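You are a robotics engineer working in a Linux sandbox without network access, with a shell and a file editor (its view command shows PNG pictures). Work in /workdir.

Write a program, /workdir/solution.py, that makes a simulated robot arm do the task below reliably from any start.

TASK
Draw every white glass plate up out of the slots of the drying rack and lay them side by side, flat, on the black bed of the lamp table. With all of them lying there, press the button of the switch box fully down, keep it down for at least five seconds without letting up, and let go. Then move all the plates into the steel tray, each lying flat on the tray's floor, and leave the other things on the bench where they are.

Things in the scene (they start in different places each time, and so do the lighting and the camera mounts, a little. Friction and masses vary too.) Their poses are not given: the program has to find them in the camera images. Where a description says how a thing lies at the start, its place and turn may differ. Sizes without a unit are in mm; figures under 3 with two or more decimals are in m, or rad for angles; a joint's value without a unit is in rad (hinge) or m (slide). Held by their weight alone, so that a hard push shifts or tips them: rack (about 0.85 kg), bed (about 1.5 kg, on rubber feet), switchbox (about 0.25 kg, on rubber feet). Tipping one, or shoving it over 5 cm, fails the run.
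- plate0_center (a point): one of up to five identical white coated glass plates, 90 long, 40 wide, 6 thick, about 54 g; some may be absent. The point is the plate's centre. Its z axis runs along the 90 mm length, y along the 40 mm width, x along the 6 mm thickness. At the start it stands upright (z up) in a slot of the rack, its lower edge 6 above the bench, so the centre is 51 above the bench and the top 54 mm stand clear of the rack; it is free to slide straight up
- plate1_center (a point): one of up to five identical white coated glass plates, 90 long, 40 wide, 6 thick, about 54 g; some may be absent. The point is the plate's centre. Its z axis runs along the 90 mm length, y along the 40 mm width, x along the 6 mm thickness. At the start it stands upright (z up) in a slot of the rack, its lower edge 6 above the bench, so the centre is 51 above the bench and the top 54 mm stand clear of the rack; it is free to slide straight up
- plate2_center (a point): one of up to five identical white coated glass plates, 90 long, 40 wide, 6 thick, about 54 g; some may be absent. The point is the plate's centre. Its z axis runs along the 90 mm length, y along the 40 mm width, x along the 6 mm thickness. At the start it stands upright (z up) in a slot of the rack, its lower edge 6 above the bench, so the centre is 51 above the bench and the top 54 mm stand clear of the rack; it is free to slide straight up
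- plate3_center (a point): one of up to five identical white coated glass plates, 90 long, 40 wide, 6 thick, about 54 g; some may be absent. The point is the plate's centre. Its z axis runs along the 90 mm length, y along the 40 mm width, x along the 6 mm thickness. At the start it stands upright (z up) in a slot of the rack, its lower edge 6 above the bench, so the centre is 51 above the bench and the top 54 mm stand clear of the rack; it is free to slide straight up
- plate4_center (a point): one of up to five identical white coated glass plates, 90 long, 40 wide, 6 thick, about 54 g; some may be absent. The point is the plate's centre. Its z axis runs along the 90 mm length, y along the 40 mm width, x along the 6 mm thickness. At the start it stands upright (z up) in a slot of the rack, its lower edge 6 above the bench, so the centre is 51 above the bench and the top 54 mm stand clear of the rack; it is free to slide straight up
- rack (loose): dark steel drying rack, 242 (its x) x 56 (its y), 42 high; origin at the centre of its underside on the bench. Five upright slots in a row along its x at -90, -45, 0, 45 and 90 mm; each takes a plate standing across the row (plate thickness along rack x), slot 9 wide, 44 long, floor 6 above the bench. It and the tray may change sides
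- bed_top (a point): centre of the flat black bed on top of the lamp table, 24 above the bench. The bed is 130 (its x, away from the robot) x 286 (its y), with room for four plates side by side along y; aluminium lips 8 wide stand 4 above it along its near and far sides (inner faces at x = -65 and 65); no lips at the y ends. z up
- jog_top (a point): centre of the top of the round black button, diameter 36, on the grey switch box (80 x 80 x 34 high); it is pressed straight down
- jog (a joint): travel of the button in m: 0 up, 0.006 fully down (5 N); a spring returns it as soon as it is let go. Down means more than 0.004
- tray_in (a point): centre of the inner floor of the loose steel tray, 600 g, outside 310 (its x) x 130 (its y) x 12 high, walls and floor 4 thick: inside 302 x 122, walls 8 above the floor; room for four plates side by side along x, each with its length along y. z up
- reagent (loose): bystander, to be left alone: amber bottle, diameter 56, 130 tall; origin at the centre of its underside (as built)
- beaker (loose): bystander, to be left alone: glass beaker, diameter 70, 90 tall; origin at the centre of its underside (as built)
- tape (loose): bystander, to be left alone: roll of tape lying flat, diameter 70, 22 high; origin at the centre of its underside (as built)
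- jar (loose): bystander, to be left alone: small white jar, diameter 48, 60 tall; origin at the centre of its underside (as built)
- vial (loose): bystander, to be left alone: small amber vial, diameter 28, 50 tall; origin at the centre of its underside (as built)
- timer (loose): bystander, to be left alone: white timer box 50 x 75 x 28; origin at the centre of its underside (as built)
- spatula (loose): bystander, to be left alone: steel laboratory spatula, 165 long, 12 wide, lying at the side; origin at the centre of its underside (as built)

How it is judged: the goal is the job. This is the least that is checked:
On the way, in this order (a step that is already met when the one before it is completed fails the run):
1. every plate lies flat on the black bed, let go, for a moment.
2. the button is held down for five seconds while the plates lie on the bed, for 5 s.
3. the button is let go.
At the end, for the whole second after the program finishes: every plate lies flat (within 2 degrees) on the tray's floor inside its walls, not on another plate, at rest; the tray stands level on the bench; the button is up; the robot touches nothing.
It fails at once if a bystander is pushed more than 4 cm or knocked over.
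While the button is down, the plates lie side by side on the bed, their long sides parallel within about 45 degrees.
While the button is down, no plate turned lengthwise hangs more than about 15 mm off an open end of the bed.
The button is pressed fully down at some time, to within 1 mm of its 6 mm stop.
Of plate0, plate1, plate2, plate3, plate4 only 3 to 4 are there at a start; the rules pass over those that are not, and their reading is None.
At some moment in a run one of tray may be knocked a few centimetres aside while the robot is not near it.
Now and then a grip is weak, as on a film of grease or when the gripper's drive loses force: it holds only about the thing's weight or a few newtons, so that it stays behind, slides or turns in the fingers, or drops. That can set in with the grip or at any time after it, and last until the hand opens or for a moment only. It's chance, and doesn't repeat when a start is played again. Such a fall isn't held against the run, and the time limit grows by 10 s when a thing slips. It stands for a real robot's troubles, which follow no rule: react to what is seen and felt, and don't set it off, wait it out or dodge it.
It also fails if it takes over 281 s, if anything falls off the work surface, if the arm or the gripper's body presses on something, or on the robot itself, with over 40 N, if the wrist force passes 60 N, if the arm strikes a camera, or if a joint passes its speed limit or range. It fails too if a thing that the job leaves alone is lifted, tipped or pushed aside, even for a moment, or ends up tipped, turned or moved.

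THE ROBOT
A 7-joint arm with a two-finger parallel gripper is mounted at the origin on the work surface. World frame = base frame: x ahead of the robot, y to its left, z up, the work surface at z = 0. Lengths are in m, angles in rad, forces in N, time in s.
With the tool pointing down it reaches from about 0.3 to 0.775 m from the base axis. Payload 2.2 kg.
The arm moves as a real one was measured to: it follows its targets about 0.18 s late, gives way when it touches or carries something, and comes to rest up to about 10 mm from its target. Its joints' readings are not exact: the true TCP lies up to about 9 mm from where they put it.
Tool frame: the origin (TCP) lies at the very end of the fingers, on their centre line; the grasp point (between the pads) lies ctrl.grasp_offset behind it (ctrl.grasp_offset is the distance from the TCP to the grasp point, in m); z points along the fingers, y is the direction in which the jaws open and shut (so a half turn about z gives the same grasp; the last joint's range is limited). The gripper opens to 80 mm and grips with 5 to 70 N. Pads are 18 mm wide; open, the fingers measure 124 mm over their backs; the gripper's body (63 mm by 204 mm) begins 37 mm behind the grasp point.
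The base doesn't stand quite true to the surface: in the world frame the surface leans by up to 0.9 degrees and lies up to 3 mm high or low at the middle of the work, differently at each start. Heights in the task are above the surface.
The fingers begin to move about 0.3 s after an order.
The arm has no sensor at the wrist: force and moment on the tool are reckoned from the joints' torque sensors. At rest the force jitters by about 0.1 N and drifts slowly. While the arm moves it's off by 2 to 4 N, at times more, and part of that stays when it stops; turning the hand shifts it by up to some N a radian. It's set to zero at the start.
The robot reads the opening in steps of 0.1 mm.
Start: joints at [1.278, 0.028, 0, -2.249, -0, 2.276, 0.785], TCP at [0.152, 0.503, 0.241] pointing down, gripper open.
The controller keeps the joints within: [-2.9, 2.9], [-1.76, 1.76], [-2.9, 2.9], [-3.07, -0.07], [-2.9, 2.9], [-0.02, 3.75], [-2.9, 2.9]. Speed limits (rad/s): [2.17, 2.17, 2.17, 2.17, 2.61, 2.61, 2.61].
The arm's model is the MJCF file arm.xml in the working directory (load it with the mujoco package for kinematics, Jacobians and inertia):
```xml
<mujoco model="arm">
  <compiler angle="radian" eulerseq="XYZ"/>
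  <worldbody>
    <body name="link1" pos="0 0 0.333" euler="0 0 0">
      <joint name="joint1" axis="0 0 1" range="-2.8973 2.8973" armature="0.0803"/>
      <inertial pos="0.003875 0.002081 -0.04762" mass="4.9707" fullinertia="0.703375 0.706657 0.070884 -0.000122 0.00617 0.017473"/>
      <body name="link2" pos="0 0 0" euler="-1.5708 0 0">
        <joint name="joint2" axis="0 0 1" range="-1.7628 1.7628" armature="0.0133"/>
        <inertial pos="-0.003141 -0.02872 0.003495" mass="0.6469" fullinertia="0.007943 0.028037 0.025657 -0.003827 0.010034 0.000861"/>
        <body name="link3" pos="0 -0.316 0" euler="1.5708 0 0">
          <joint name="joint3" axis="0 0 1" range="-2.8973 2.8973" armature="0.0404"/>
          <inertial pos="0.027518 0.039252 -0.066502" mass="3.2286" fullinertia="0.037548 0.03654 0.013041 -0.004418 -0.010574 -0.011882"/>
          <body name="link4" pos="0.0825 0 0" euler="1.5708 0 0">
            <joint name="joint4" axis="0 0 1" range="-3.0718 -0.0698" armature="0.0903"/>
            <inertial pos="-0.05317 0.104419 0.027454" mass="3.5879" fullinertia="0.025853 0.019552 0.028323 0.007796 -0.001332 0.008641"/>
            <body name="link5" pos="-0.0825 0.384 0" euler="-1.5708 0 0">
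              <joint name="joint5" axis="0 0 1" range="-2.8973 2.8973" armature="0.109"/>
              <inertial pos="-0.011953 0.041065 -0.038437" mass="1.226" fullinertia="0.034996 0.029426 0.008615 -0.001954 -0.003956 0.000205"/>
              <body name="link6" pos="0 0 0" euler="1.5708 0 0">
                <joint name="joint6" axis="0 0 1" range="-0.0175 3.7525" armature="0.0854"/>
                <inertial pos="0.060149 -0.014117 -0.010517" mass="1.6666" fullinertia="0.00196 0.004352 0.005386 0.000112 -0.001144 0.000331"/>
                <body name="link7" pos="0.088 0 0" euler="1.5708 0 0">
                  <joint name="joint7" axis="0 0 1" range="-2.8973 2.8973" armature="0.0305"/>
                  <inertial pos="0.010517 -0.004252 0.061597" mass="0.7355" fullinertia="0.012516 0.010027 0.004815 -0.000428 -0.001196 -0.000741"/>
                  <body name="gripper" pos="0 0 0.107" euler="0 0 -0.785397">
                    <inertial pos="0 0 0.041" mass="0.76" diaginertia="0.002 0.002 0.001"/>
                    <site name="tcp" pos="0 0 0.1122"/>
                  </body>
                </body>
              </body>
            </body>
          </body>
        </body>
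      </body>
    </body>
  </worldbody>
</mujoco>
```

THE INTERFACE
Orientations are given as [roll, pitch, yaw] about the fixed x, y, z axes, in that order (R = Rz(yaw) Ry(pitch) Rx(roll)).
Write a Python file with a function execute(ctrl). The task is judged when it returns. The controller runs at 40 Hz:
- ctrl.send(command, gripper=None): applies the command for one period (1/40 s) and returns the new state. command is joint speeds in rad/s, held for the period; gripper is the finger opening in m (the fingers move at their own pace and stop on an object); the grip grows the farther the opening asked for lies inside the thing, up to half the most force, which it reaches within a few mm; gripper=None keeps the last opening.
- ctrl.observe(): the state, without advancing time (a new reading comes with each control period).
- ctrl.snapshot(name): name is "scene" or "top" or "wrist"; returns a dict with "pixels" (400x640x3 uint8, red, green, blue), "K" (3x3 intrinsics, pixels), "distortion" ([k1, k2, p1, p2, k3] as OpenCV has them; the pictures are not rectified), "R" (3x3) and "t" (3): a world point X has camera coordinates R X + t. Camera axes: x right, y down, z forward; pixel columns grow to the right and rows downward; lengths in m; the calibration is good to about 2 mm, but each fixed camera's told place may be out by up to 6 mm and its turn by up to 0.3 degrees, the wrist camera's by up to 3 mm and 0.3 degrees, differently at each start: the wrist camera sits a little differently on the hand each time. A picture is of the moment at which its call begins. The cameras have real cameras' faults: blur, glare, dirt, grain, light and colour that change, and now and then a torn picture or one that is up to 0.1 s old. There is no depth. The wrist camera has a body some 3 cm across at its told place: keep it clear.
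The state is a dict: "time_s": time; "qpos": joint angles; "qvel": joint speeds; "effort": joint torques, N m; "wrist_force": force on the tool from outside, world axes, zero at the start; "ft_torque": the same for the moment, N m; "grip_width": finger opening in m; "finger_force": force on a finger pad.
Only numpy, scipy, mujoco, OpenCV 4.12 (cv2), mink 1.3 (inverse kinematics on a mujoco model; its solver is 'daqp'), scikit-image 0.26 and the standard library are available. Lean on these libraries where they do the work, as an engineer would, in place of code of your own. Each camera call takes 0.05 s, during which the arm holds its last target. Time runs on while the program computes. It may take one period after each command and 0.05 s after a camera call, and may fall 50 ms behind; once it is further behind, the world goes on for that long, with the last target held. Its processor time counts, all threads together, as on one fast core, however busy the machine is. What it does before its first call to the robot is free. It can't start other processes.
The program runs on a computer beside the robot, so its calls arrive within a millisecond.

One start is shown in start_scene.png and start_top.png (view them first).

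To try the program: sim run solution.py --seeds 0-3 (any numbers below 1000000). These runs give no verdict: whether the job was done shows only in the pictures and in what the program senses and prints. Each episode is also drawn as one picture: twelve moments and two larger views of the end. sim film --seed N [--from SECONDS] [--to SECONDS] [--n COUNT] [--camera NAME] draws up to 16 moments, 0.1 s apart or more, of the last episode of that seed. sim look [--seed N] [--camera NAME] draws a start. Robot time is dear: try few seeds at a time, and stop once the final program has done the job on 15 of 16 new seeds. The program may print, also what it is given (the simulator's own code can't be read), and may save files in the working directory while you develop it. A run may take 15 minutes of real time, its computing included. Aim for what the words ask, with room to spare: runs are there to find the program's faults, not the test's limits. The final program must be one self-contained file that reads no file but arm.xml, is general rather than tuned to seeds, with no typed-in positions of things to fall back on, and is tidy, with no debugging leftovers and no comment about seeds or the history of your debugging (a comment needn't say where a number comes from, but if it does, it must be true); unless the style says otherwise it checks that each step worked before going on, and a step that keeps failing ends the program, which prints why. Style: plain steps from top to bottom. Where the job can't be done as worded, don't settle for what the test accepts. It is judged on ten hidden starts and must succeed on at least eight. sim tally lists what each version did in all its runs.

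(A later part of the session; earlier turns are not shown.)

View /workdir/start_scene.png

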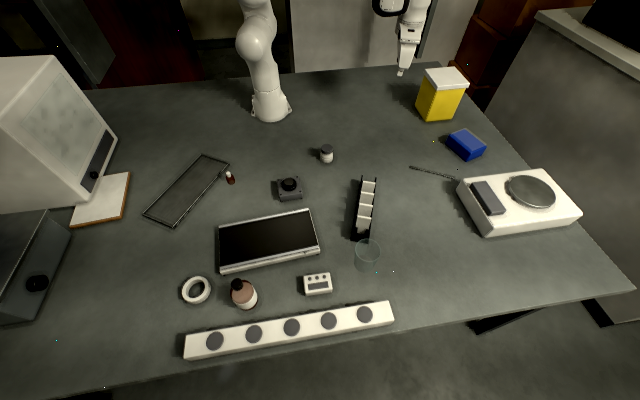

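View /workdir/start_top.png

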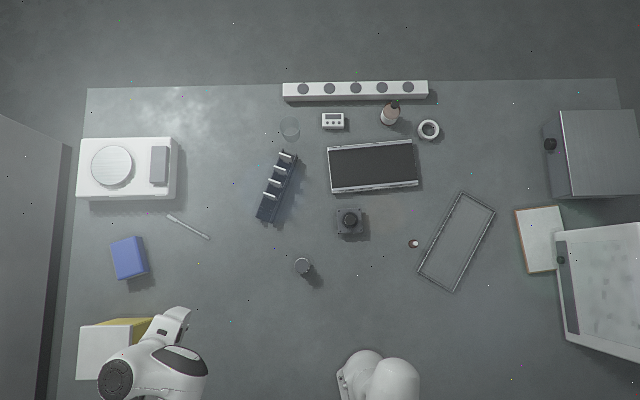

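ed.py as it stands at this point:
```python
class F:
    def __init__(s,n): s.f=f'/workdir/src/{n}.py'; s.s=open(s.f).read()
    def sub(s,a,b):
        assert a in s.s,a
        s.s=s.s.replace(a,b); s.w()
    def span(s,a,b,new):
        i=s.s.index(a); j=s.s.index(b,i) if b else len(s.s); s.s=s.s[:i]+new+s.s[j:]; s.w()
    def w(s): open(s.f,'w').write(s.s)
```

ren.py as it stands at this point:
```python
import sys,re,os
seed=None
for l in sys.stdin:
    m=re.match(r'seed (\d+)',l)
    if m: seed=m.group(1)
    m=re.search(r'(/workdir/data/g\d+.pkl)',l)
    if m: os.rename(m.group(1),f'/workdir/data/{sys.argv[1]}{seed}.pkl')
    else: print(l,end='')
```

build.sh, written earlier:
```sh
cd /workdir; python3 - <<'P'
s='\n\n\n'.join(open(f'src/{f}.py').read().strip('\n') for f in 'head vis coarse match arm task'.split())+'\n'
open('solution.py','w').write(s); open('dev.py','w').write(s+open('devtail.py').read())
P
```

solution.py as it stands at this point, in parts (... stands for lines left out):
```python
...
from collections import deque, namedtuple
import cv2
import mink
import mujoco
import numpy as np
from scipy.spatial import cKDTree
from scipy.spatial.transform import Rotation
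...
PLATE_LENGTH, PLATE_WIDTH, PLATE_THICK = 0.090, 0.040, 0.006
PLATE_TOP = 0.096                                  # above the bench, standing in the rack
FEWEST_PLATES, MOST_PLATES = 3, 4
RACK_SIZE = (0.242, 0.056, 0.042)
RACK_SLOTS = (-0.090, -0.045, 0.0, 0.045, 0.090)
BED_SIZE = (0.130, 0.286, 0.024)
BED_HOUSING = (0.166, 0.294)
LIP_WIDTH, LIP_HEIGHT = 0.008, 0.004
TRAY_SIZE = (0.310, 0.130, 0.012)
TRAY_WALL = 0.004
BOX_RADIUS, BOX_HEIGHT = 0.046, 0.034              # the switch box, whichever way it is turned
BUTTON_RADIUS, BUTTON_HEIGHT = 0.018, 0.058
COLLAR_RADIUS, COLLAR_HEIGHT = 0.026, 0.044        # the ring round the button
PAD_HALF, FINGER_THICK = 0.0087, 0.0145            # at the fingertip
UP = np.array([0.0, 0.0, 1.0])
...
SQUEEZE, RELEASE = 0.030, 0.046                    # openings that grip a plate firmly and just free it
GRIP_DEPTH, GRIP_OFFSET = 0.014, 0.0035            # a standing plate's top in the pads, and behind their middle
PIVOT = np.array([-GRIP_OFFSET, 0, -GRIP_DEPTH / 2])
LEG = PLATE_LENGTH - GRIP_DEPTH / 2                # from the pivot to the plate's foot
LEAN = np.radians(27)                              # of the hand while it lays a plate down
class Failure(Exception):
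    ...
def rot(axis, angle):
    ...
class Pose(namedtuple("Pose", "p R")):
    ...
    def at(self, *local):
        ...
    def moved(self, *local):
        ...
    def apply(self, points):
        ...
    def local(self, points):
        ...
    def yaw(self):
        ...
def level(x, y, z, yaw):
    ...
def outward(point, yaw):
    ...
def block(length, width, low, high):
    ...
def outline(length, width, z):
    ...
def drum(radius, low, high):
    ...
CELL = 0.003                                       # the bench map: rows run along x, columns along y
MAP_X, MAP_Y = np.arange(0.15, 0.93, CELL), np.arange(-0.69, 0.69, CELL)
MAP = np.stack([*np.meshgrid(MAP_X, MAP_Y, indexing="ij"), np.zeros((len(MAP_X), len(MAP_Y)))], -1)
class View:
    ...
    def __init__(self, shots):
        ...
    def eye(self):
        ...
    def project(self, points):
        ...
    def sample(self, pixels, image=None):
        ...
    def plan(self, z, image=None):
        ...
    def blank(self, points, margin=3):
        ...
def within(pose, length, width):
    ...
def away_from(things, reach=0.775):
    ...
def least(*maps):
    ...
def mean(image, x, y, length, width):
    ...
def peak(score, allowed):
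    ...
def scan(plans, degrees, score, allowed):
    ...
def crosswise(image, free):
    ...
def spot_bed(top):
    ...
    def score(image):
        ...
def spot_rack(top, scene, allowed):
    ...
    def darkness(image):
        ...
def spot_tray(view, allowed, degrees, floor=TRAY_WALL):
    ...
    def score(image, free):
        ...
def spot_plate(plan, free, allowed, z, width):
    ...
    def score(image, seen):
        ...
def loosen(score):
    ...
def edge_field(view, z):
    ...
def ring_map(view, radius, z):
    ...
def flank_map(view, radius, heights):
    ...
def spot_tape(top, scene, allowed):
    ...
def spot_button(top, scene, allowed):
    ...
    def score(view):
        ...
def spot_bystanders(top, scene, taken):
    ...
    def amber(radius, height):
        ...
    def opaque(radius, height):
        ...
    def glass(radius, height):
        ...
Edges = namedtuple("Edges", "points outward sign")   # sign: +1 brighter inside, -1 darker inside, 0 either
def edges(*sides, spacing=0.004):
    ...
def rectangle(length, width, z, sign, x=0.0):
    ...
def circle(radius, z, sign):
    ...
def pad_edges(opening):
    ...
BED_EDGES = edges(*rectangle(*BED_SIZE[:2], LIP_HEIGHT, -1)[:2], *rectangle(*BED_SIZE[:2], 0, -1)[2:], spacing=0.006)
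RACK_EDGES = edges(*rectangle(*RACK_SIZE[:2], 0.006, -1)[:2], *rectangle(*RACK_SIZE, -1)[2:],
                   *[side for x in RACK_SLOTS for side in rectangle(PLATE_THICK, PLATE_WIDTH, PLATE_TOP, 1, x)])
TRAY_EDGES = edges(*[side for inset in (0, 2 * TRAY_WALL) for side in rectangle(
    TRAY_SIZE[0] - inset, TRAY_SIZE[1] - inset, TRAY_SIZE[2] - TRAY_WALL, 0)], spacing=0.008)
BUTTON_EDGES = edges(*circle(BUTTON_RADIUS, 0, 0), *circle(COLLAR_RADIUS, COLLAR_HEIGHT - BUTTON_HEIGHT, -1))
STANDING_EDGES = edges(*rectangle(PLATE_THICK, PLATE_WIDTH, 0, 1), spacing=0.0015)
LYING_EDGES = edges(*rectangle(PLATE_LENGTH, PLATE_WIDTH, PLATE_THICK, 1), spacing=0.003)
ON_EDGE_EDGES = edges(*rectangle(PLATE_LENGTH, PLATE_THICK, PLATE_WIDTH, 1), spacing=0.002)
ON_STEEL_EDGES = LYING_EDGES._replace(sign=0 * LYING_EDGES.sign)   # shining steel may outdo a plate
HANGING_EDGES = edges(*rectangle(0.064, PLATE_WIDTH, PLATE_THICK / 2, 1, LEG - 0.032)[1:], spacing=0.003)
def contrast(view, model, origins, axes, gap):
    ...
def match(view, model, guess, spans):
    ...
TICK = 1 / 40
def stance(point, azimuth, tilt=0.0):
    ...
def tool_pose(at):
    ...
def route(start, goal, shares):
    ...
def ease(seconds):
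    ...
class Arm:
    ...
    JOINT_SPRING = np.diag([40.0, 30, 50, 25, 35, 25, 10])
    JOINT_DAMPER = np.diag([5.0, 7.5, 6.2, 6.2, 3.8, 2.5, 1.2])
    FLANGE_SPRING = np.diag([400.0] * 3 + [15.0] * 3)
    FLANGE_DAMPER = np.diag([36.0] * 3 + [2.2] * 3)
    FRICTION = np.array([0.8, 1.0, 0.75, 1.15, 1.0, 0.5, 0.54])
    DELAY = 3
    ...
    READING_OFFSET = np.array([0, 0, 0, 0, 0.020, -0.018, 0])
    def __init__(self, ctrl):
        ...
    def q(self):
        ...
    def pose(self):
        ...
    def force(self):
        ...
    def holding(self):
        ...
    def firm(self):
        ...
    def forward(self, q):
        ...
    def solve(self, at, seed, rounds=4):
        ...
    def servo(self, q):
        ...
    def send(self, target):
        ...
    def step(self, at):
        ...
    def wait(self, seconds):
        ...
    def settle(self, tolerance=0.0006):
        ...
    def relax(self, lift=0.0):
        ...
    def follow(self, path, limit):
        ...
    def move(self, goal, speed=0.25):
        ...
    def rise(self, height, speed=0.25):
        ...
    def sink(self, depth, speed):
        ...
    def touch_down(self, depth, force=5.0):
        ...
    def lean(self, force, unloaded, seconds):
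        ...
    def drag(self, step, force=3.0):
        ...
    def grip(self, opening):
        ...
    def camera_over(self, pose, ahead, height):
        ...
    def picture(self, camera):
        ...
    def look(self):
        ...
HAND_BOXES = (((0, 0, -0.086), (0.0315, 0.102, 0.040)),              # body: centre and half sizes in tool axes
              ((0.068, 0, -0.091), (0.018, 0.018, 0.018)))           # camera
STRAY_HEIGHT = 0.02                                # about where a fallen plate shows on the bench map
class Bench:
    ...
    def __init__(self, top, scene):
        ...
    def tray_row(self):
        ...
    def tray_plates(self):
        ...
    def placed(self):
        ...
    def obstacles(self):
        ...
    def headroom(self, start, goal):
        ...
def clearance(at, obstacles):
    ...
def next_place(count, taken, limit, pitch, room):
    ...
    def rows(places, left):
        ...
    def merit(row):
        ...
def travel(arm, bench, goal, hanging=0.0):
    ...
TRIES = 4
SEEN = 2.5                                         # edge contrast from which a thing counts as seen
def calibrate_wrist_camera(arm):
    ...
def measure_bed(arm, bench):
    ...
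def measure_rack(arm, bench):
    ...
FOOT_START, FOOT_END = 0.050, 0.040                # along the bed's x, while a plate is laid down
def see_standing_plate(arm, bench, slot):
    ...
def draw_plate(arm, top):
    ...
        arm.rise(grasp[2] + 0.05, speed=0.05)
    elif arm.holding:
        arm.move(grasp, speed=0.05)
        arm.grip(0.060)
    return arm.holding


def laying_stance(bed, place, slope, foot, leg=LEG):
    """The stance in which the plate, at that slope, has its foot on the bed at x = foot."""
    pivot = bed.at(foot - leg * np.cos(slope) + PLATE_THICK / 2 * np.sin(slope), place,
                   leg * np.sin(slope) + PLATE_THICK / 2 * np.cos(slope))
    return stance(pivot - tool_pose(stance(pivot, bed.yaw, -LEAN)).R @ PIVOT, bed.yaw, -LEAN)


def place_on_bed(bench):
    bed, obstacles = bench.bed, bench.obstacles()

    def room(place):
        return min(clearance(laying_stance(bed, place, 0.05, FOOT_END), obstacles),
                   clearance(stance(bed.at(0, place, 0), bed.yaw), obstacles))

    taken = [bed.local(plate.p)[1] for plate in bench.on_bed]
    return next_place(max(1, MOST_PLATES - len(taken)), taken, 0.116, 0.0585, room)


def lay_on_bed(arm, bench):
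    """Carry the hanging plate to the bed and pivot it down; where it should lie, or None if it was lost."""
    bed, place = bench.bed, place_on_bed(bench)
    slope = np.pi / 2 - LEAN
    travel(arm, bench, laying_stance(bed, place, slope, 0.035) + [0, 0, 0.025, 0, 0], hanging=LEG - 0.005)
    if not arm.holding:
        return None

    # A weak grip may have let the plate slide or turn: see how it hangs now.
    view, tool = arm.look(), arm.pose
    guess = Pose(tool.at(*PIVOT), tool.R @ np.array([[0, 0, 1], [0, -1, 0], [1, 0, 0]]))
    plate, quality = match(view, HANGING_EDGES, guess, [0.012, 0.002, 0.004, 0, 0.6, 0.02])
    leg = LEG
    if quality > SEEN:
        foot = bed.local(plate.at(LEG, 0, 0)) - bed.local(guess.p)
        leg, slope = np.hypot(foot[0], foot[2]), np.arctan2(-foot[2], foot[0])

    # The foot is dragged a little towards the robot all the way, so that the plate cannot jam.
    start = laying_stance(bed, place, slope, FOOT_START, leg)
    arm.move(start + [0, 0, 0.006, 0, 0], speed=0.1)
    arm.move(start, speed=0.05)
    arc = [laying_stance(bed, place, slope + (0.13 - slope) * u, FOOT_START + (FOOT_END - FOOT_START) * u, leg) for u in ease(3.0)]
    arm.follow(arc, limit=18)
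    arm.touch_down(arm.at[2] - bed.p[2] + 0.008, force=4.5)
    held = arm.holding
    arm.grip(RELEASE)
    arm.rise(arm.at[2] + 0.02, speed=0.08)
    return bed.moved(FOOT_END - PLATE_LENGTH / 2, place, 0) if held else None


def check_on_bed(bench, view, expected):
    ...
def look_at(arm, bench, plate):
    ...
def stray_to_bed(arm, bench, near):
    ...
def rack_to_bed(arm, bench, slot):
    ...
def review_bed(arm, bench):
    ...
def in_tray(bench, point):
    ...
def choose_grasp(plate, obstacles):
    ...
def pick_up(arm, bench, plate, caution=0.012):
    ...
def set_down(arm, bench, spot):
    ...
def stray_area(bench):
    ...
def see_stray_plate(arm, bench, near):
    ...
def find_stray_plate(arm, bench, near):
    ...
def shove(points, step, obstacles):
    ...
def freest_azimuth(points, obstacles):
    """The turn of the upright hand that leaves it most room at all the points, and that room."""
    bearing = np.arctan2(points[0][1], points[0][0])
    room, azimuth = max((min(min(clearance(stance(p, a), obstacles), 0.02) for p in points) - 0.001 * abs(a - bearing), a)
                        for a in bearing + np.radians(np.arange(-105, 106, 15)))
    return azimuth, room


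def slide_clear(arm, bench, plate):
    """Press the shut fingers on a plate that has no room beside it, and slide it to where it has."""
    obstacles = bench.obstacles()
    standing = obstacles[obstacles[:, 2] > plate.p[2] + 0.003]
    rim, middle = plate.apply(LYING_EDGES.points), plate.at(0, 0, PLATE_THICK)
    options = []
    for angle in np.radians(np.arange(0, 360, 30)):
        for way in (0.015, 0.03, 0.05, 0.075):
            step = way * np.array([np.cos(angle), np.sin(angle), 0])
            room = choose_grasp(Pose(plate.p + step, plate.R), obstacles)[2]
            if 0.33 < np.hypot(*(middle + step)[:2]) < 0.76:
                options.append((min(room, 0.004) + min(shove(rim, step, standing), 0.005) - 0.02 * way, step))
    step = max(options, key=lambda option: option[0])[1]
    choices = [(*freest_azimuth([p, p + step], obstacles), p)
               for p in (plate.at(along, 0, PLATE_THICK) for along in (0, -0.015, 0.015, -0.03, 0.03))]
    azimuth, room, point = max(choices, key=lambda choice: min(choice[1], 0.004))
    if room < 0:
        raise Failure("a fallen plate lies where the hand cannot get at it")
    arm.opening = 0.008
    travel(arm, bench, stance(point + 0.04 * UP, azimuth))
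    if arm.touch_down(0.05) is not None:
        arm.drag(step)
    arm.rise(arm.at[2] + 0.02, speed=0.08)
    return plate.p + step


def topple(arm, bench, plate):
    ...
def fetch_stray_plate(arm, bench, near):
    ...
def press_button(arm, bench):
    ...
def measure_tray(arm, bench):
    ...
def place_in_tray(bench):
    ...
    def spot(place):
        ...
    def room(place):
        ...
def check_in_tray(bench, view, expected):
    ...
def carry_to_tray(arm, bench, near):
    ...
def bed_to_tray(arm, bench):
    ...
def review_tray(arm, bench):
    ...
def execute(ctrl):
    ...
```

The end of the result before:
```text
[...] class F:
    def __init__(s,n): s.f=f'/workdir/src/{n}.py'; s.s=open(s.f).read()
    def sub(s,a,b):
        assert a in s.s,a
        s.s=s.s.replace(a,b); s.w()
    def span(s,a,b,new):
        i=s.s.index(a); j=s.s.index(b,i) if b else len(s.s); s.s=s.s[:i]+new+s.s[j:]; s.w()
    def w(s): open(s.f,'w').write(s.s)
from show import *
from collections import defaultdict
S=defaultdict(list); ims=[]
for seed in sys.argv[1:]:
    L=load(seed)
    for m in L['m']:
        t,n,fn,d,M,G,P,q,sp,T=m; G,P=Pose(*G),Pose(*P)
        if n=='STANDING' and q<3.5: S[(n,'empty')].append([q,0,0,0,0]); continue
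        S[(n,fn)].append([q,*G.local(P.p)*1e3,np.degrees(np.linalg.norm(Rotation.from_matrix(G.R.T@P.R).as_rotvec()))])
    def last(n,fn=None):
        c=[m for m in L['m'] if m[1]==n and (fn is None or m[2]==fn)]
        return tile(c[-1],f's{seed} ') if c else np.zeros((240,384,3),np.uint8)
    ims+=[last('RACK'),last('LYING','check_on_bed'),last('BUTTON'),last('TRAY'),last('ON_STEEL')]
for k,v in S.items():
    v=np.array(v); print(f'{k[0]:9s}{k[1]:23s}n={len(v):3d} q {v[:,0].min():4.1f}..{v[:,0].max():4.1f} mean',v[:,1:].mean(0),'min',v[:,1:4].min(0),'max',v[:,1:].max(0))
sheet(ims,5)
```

```bash
cd /workdir && cat mock.py | head -60; sed -n 296,305p src/task.py; python3 - <<'E'
import pickle,glob,numpy as np
from solution import *
for s in [2,4,5,6,7,8,9,10,11,12,20,24,30]:
    try:L=pickle.load(open(f'data/r{s}.pkl','rb'))
    except Exception as e: continue
    b=[m for m in L['m'] if m[1]=='BED'][-1]; P=Pose(*b[6]); print(s,P.p.round(3),round(P.yaw,2))
E
```

```text
import numpy as np, mujoco
class Mock:
    def __init__(s,fs=1,delay=2,kx=400,seed=0):
        s.m=m=mujoco.MjModel.from_xml_path('arm.xml'); m.opt.gravity[:]=0; m.opt.timestep=.0025; m.opt.integrator=3; m.opt.noslip_iterations=3
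        s.rng=np.random.default_rng(seed)
        m.dof_frictionloss[:]=np.array([.8,1,.75,1.15,1,.5,.54])*fs*s.rng.uniform(.85,1.15,7); m.dof_damping[:]=np.array([4,6,5,5,3,2,1.])*1.25
        m.dof_solimp[:,:2]=.99
        s.b=s.rng.normal(0,.2,7)
        s.d=mujoco.MjData(m); s.d.qpos[:]=[1.278,0.028,0,-2.249,0,2.276,0.785]; s.tg=s.d.qpos.copy(); s.h=[s.tg.copy()]*(int(delay*10)+1); s.kx=kx; mujoco.mj_forward(m,s.d)
    def observe(s): return dict(time_s=s.d.time,qpos=s.d.qpos+s.rng.normal(0,3e-5,7),qvel=s.d.qvel+s.rng.normal(0,.001,7),wrist_force=np.zeros(3),grip_width=.08,finger_force=0)
    def send(s,c,gripper=None):
        m,d=s.m,s.d; J=np.zeros((6,7))
        for i in range(10):
            s.tg=s.tg+np.array(c)*.0025; s.h.append(s.tg); e=s.h.pop(0)-d.qpos
            mujoco.mj_jac(m,d,J[:3],J[3:],d.xpos[8],8)
            d.qfrc_applied[:]=J.T@(J@e*np.repeat([s.kx,15],3)-J@d.qvel*np.repeat([36,2.2],3))+e*[40,30,50,25,35,25,10]+d.qfrc_bias+s.b
            mujoco.mj_step(m,d)
        return s.observe()
    else:
        raise Failure("a plate will not come out of the rack")

    # A plate on the bed is in the way of the others. Elsewhere, the others are in its way.
    plate, _ = find_stray_plate(arm, bench, arm.last_held)
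    if np.all(np.abs(bench.bed.local(plate.p)[:2]) < np.array(BED_SIZE[:2]) / 2 + 0.04) and plate.p[2] > bench.bed.p[2] - 0.012:
        stray_to_bed(arm, bench, plate.p)
    else:
        bench.fallen.append(plate.p)

2 [ 0.708 -0.108  0.027] 0.06
4 [0.602 0.009 0.032] -0.03
5 [0.69  0.012 0.027] -0.03
6 [ 0.687 -0.056  0.03 ] 0.04
7 [ 0.653 -0.008  0.03 ] 0.08
8 [ 0.642 -0.076  0.028] 0.0
9 [ 0.664 -0.024  0.028] -0.06
10 [ 0.712 -0.011  0.028] -0.07
11 [ 0.658 -0.074  0.027] -0.0
12 [0.681 0.054 0.031] 0.07
20 [0.618 0.048 0.03 ] 0.06
24 [0.66  0.041 0.028] 0.07
30 [ 0.71  -0.111  0.031] -0.03
```

```bash
cd /workdir && python3 - <<'E'
from ed import F
t=F('task')
t.span('def laying_stance','def place_on_bed','''def laying_stance(bed, place, slope, foot, leg=LEG, lean=LEAN):
    """The stance in which the plate, at that slope, has its foot on the bed at x = foot."""
    pivot = bed.at(foot - leg * np.cos(slope) + PLATE_THICK / 2 * np.sin(slope), place,
                   leg * np.sin(slope) + PLATE_THICK / 2 * np.cos(slope))
    return stance(pivot - tool_pose(stance(pivot, bed.yaw, -lean)).R @ PIVOT, bed.yaw, -lean)


''')
t.span('    # The foot is dragged a little','    arm.touch_down(arm.at[2] - bed.p[2]','''    # A steep plate would jam: the hand leans further for it, and always drags the foot a little.
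    extra = np.clip(slope - (np.pi / 2 - LEAN), 0, 0.4)
    first, last = np.array([[slope - extra, FOOT_START, leg, LEAN + extra], [0.13, FOOT_END, leg, LEAN]])
    start = laying_stance(bed, place, *first)
    arm.move(start + [0, 0, 0.006 + 0.03 * extra, 0, 0], speed=0.1)
    arm.move(start, speed=0.05)
    arm.follow([laying_stance(bed, place, *(first + u * (last - first))) for u in ease(3.0)], limit=18)
''')
t.sub('''    if np.all(np.abs(bench.bed.local(plate.p)[:2]) < np.array(BED_SIZE[:2]) / 2 + 0.04) and plate.p[2] > bench.bed.p[2] - 0.012:
''','''    x, y, z = bench.bed.local(plate.p)
    if abs(x) < BED_SIZE[0] / 2 + 0.04 and abs(y) < BED_SIZE[1] / 2 + 0.04 and z > -0.012:
''')
E
sh build.sh; cat > t20.py <<'E'
from solution import *
from mock import Mock
arm=Arm(Mock())
for bx,by,yaw in [(.58,0,0),(.6,.06,.08),(.72,-.12,.08),(.72,.1,-.08),(.58,-.1,-.08)]:
  bed=level(bx,by,.028,yaw)
  for place in (-.116,0,.116):
    q=np.array([0,0,0,-2.2,0,2.2,.785]); q=arm.solve(laying_stance(bed,place,1.1,.035),q,40)
    out=[]
    for extra in (0,.2,.4):
        at=laying_stance(bed,place,1.57-extra,.05,LEG,LEAN+extra); q2=arm.solve(at,q,40)
        if q2 is None: out.append('NONE'); continue
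        err=np.linalg.norm(Rotation.from_matrix(arm.forward(q2).R.T@tool_pose(at).R).as_rotvec())
        out.append(f'{q2.round(2)} {err:.2f}')
    print(bx,by,place,out[0],out[2])
E
python3 t20.py
```

```text
0.58 0 -0.116 [-0.41  0.52  0.22 -2.16  0.    3.13  0.54] 0.00 [-0.81  0.67  0.58 -2.36 -0.02  3.67  0.33] 0.08
0.58 0 0 [ 0.    0.49 -0.   -2.21 -0.    3.17  0.79] 0.00 [ 0.    0.54 -0.   -2.39 -0.    3.67  0.79] 0.13
0.58 0 0.116 [ 0.41  0.52 -0.22 -2.16 -0.    3.13  1.03] 0.00 [ 0.81  0.67 -0.58 -2.36  0.02  3.67  1.24] 0.08
0.6 0.06 -0.116 [-0.26  0.56  0.18 -2.09  0.    3.1   0.57] 0.00 [-0.59  0.68  0.49 -2.29 -0.02  3.67  0.39] 0.06
0.6 0.06 0 [ 0.12  0.54 -0.02 -2.12 -0.    3.13  0.81] 0.00 [ 0.17  0.58 -0.07 -2.32  0.    3.67  0.83] 0.10
0.6 0.06 0.116 [ 0.49  0.57 -0.21 -2.07 -0.    3.09  1.04] 0.00 [ 0.86  0.71 -0.56 -2.28  0.02  3.67  1.26] 0.04
0.72 -0.12 -0.116 [-0.49  0.96  0.25 -1.34  0.01  2.71  0.31] 0.00 [-0.87  1.03  0.67 -1.68 -0.    3.3   0.02] 0.00
0.72 -0.12 0 [-0.3   0.84  0.18 -1.56  0.    2.84  0.49] 0.00 [-0.61  0.9   0.51 -1.85 -0.01  3.48  0.27] 0.00
0.72 -0.12 0.116 [-0.06  0.78  0.07 -1.66  0.    2.9   0.68] 0.00 [-0.19  0.81  0.2  -1.93 -0.01  3.59  0.6 ] 0.00
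0.72 0.1 -0.116 [ 0.01  0.78 -0.04 -1.66 -0.    2.91  0.86] 0.00 [ 0.1   0.8  -0.14 -1.93  0.01  3.59  0.91] 0.00
0.72 0.1 0 [ 0.26  0.83 -0.16 -1.58 -0.    2.85  1.05] 0.00 [ 0.55  0.88 -0.46 -1.86  0.01  3.5   1.25] 0.00
0.72 0.1 0.116 [ 0.46  0.94 -0.24 -1.38 -0.01  2.73  1.23] 0.00 [ 0.83  1.01 -0.65 -1.71  0.01  3.34  1.51] 0.00
0.58 -0.1 -0.116 [-0.63  0.57  0.28 -2.09  0.    3.09  0.44] 0.00 [-1.08  0.77  0.69 -2.3  -0.02  3.67  0.17] 0.02
0.58 -0.1 0 [-0.27  0.51  0.1  -2.17  0.    3.15  0.67] 0.00 [-0.49  0.58  0.31 -2.36 -0.01  3.67  0.57] 0.11
0.58 -0.1 0.116 [ 0.14  0.51 -0.12 -2.17 -0.    3.15  0.92] 0.00 [ 0.4   0.59 -0.36 -2.36  0.01  3.67  1.04] 0.10
```

```bash
cd /workdir && sed -i 's/np.clip(slope - (np.pi \/ 2 - LEAN), 0, 0.4)/np.clip(slope - (np.pi \/ 2 - LEAN), 0, 0.33)/' src/task.py && sh build.sh && cat dev.py drooptail.py > droop.py && sim run droop.py --seeds 5 | python3 ren.py r; python3 show.py 5 | grep -E "HANG|LYING"
```

```text
seed 5: ran (94.32 s, 2.25 s of it while the program computed)
  peaks (forces smoothed over 0.04 s; joint_speed as a share of its limit): {'wrist_N': 15.51, 'joint_speed': 0.83}
  printed:
    [12.1] tilt -0.47 depth 0.014
    [35.3] tilt -0.25 depth 0.014
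    [56.2] tilt 0 depth 0.006
    [75.0] tilt -0.47 depth 0.008
    [92.8] Stopped: end of rehearsal.
seed 5 drawn, picture: /workdir/pics/film_67_5.png
1 run
  23.1 HANGING  lay_on_bed             q= 3.7 p=[692.6  112.62 129.3 ] d=[-1.31  0.33 -0.7 ] r=[ 0.   26.82 -0.44]
  31.8 LYING    check_on_bed           q=11.2 p=[692.36 112.26  27.13] d=[ 4.71 -0.28 -0.14] r=[0.   0.   0.01]
  43.6 HANGING  lay_on_bed             q= 5.9 p=[690.65  44.45 129.25] d=[-1.29 -0.09 -0.21] r=[ 0.   13.91  0.15]
  52.2 LYING    check_on_bed           q=11.2 p=[692.15  44.28  27.12] d=[ 6.51 -0.23 -0.16] r=[ 0.    0.   -0.04]
  63.9 HANGING  lay_on_bed             q= 7.6 p=[693.72 -23.05 119.92] d=[9.48 0.4  0.94] r=[ 0.    1.88 -0.37]
  72.2 LYING    check_on_bed           q=11.3 p=[681.65 -23.47  25.89] d=[-2.   -0.26 -1.38] r=[0.   0.   0.05]
  82.6 HANGING  lay_on_bed             q= 4.2 p=[686.78 -91.39 118.89] d=[ 8.02 -0.12 -3.98] r=[-0.   26.07  0.48]
  91.5 LYING    check_on_bed           q=10.7 p=[683.71 -91.61  24.48] d=[ 2.07 -0.31 -2.79] r=[ 0.    0.   -0.18]
  92.8 LYING    check_on_bed           q= 9.9 p=[691.13 112.18  26.32] d=[-1.23 -0.11 -0.81] r=[0.   0.   0.15]
  92.8 LYING    check_on_bed           q=10.5 p=[691.69  43.8   27.44] d=[-0.45 -0.49  0.33] r=[0.   0.   0.07]
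  92.8 LYING    check_on_bed           q=10.8 p=[681.82 -23.49  25.63] d=[ 0.17 -0.02 -0.27] r=[ 0.    0.   -0.06]
  92.8 LYING    check_on_bed           q= 8.3 p=[684.86 -91.64  24.61] d=[1.15 0.01 0.13] r=[ 0.    0.   -0.05]
```

```bash
cd /workdir && awk 'length>120{print FILENAME":"FNR": "length": "$0}' src/{head,vis,coarse,match,arm,task}.py; python3 - <<'E'
import ast,re
s=open('solution.py').read(); t=ast.parse(s)
names=set()
for n in ast.walk(t):
    if isinstance(n,(ast.FunctionDef,ast.ClassDef)): names.add(n.name)
    if isinstance(n,ast.Name) and isinstance(n.ctx,ast.Store): names.add(n.id)
    if isinstance(n,ast.Attribute) and isinstance(n.ctx,ast.Store): names.add(n.attr)
    if isinstance(n,ast.arg): names.add(n.arg)
print([n for n in names if len(re.findall(r'\b'+n+r'\b',s))<2])
E
grep -n -i -E "seed|debug|open\(|pickle|print" solution.py; cat build.sh; grep -n -B3 "^# -----" solution.py | head -50
```

```text
src/task.py:454: 122:     room, azimuth = max((min(min(clearance(stance(p, a), obstacles), 0.02) for p in points) - 0.001 * abs(a - bearing), a)
['execute']
542:    def solve(self, at, seed, rounds=4):
543:        """Joint angles for a stance, near the seed; None if it is out of reach."""
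545:        self.config.update(seed)
1013:        print("A plate slipped on its way to the bed.")
1267:        print("The button did not go down and stay down; trying again.")
1326:            print("A plate slipped on its way to the tray.")
1384:        print(f"Done: {len(bench.in_tray)} plates exposed and laid in the tray.")
1386:        print(f"Stopped: {reason}.")
cd /workdir; python3 - <<'P'
s='\n\n\n'.join(open(f'src/{f}.py').read().strip('\n') for f in 'head vis coarse match arm task'.split())+'\n'
open('solution.py','w').write(s); open('dev.py','w').write(s+open('devtail.py').read())
P
45-    """A step that could not be done."""
46-
47-
48:# ---------------------------------------------------------------- geometry
--
97-                     for a in np.arange(0, 2 * np.pi, np.pi / 16) for z in np.linspace(low, high, 4)])
98-
99-
100:# ---------------------------------------------------------------- pictures
--
151-        cv2.polylines(self.clear, [hull], True, 0, 2 * margin + 1)
152-
153-
154:# ---------------------------------------------------------------- finding things on the bench map
--
357-    return found
358-
359-
360:# ---------------------------------------------------------------- measuring things with the wrist camera
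--
447-    return Pose(origins[best], axes[best]), quality
448-
449-
450:# ---------------------------------------------------------------- the arm
--
719-        return view
720-
721-
722:# ---------------------------------------------------------------- the bench
--
838-    arm.move(goal)
839-
840-
841:# ---------------------------------------------------------------- getting ready
--
882-    raise Failure("the rack is not where the top camera shows it")
883-
884-
885:# ---------------------------------------------------------------- from the rack to the bed
--
1040-    raise Failure("the plates do not all lie flat on the bed")
1041-
1042-
1043:# ---------------------------------------------------------------- plates that lie flat
--
1108-    return level(*spot.p[:2], height, spot.yaw) if held else None
1109-
1110-
1111:# ---------------------------------------------------------------- plates that got away
--
```

```bash
cd /workdir && python3 - <<'E'
from ed import F
a=F('arm')
a.sub('def solve(self, at, seed, rounds=4):','def solve(self, at, start, rounds=4):')
a.sub('near the seed; None','near those given as start; None')
a.sub('self.config.update(seed)','self.config.update(start)')
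t=F('task')
t.span('    room, azimuth = max((min(min(clearance','def slide_clear','''    azimuths = bearing + np.radians(sorted(range(-105, 106, 15), key=abs))
    rooms = [min(0.02, *(clearance(stance(p, azimuth), obstacles) for p in points)) for azimuth in azimuths]
    return azimuths[np.argmax(rooms)], max(rooms)


''')
E
sh build.sh; sim run solution.py --seeds 100-103
```

```text
seed 100: ran (146.31 s, 3.08 s of it while the program computed)
  peaks (forces smoothed over 0.04 s; joint_speed as a share of its limit): {'wrist_N': 12.59, 'joint_speed': 0.55}
  printed:
    Done: 3 plates exposed and laid in the tray.
seed 101: ran (156.42 s, 2.95 s of it while the program computed)
  peaks (forces smoothed over 0.04 s; joint_speed as a share of its limit): {'wrist_N': 12.95, 'joint_speed': 0.44}
  printed:
    A plate slipped on its way to the bed.
    A plate slipped on its way to the bed.
    Done: 3 plates exposed and laid in the tray.
seed 102: ran (168.48 s, 3.36 s of it while the program computed)
  peaks (forces smoothed over 0.04 s; joint_speed as a share of its limit): {'wrist_N': 13.12, 'joint_speed': 0.46}
  printed:
    Done: 4 plates exposed and laid in the tray.
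seed 103: ran (176.47 s, 3.27 s of it while the program computed)
  peaks (forces smoothed over 0.04 s; joint_speed as a share of its limit): {'wrist_N': 12.81, 'joint_speed': 0.55}
  printed:
    Done: 4 plates exposed and laid in the tray.
seed 100 drawn, picture: /workdir/pics/film_71_100.png
seed 101 drawn, picture: /workdir/pics/film_71_101.png
seed 102 drawn, picture: /workdir/pics/film_71_102.png
seed 103 drawn, picture: /workdir/pics/film_71_103.png
4 run
```

View /workdir/pics/film_71_100.png

View /workdir/pics/film_71_101.png

View /workdir/pics/film_71_102.png

View /workdir/pics/film_71_103.png

```bash
cd /workdir && sim tally | tail -3
```

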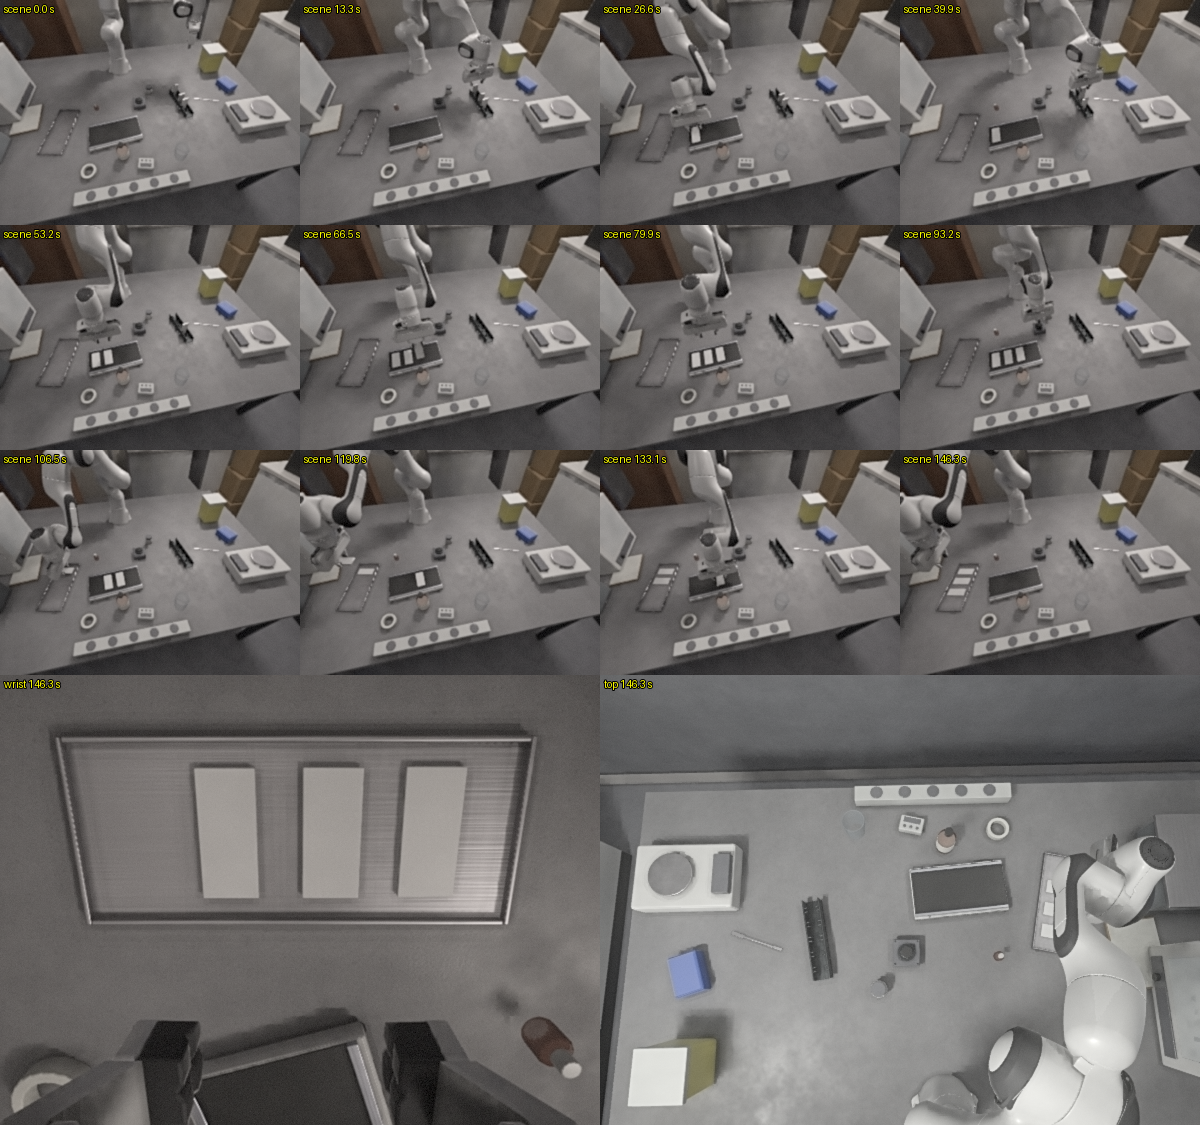

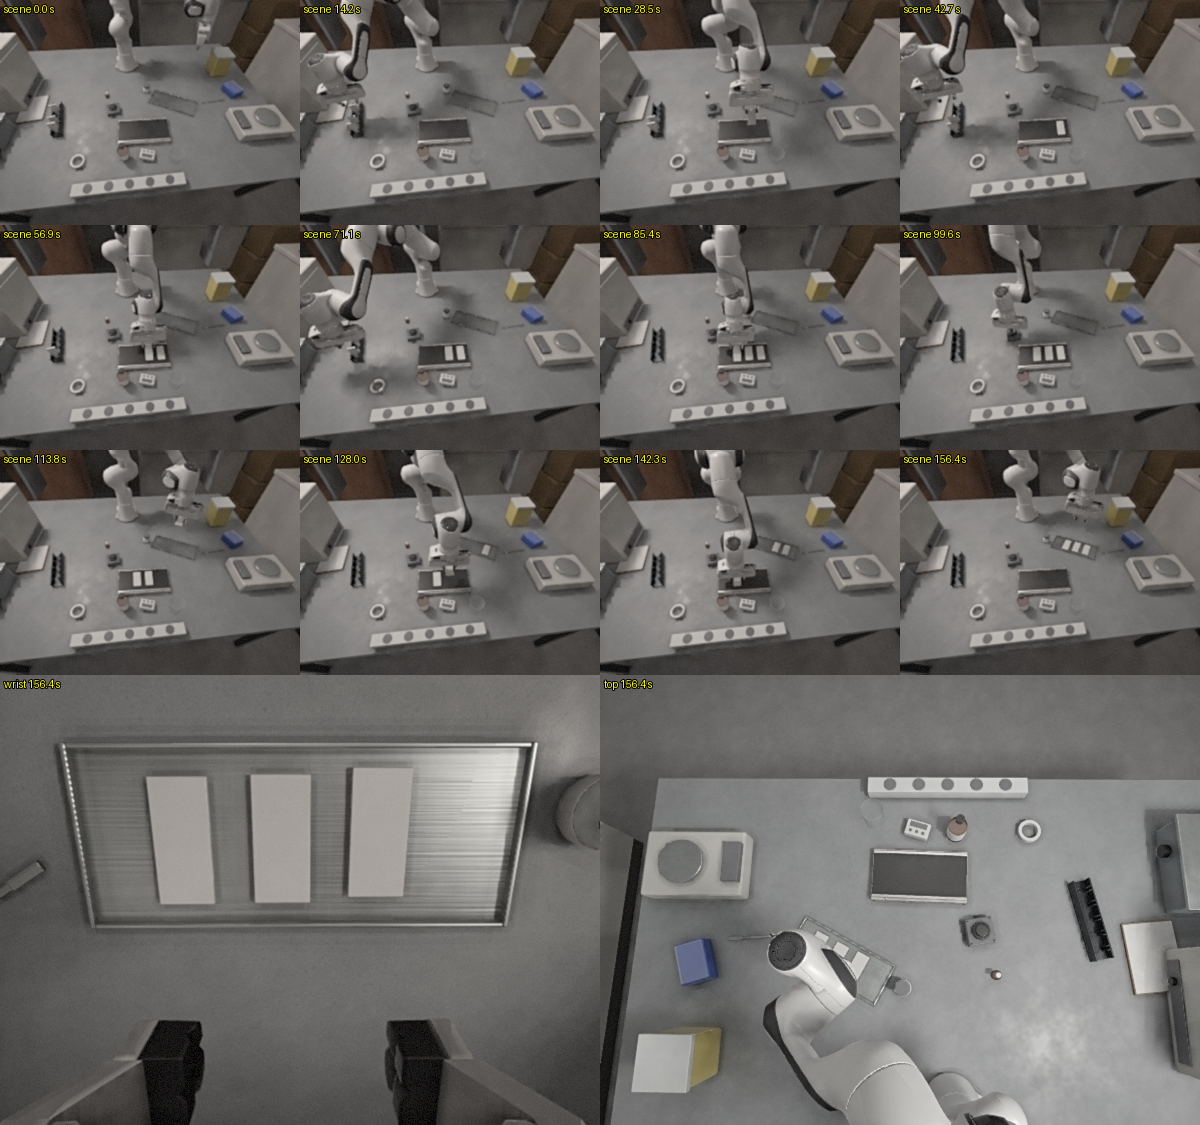

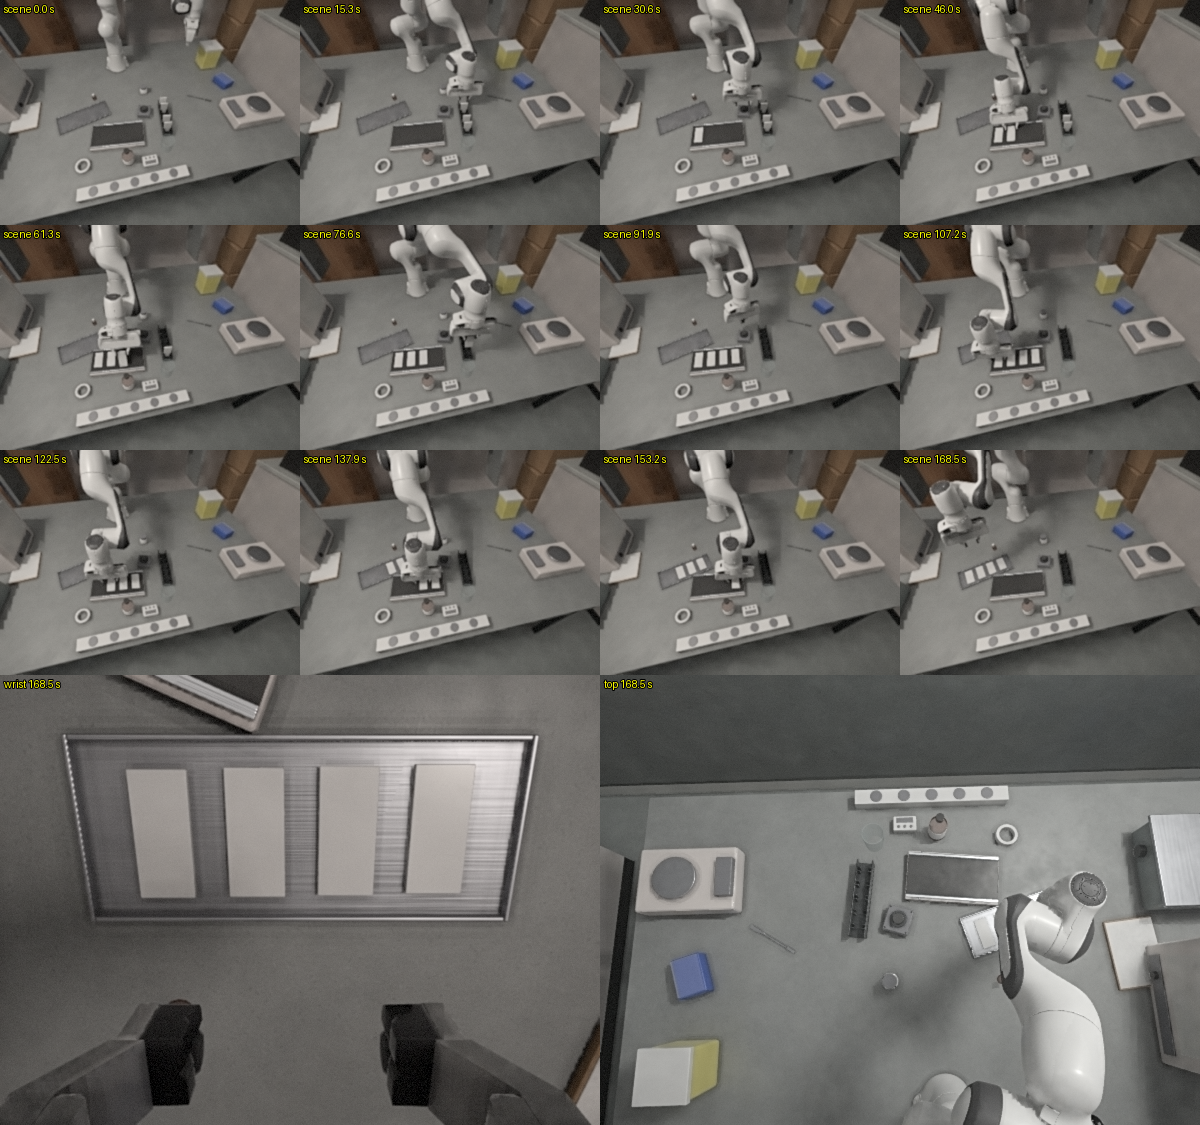

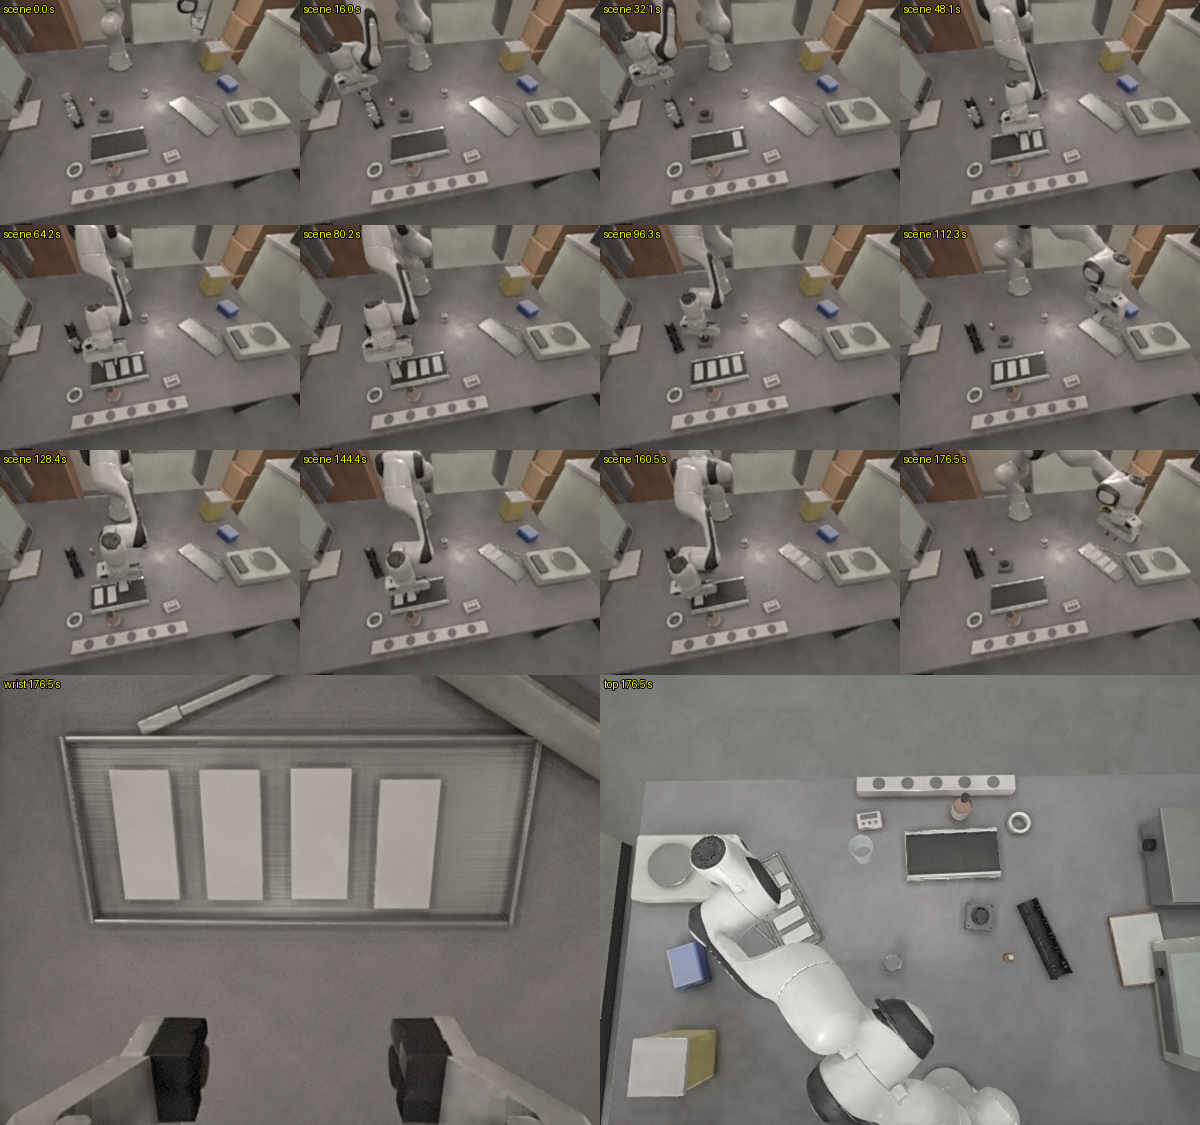

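```text
version 15, droop.py: 1 runs, on seeds 5; peak wrist force 23 N, highest fall 0 mm, largest shift of a thing to be left alone 0 mm
version 16, droop.py: 1 runs, on seeds 5; peak wrist force 16 N, highest fall 0 mm, largest shift of a thing to be left alone 0 mm
version 17, solution.py as it stands: 4 runs, on seeds 100-103; peak wrist force 13 N, highest fall 1 mm, largest shift of a thing to be left alone 5 mm
```

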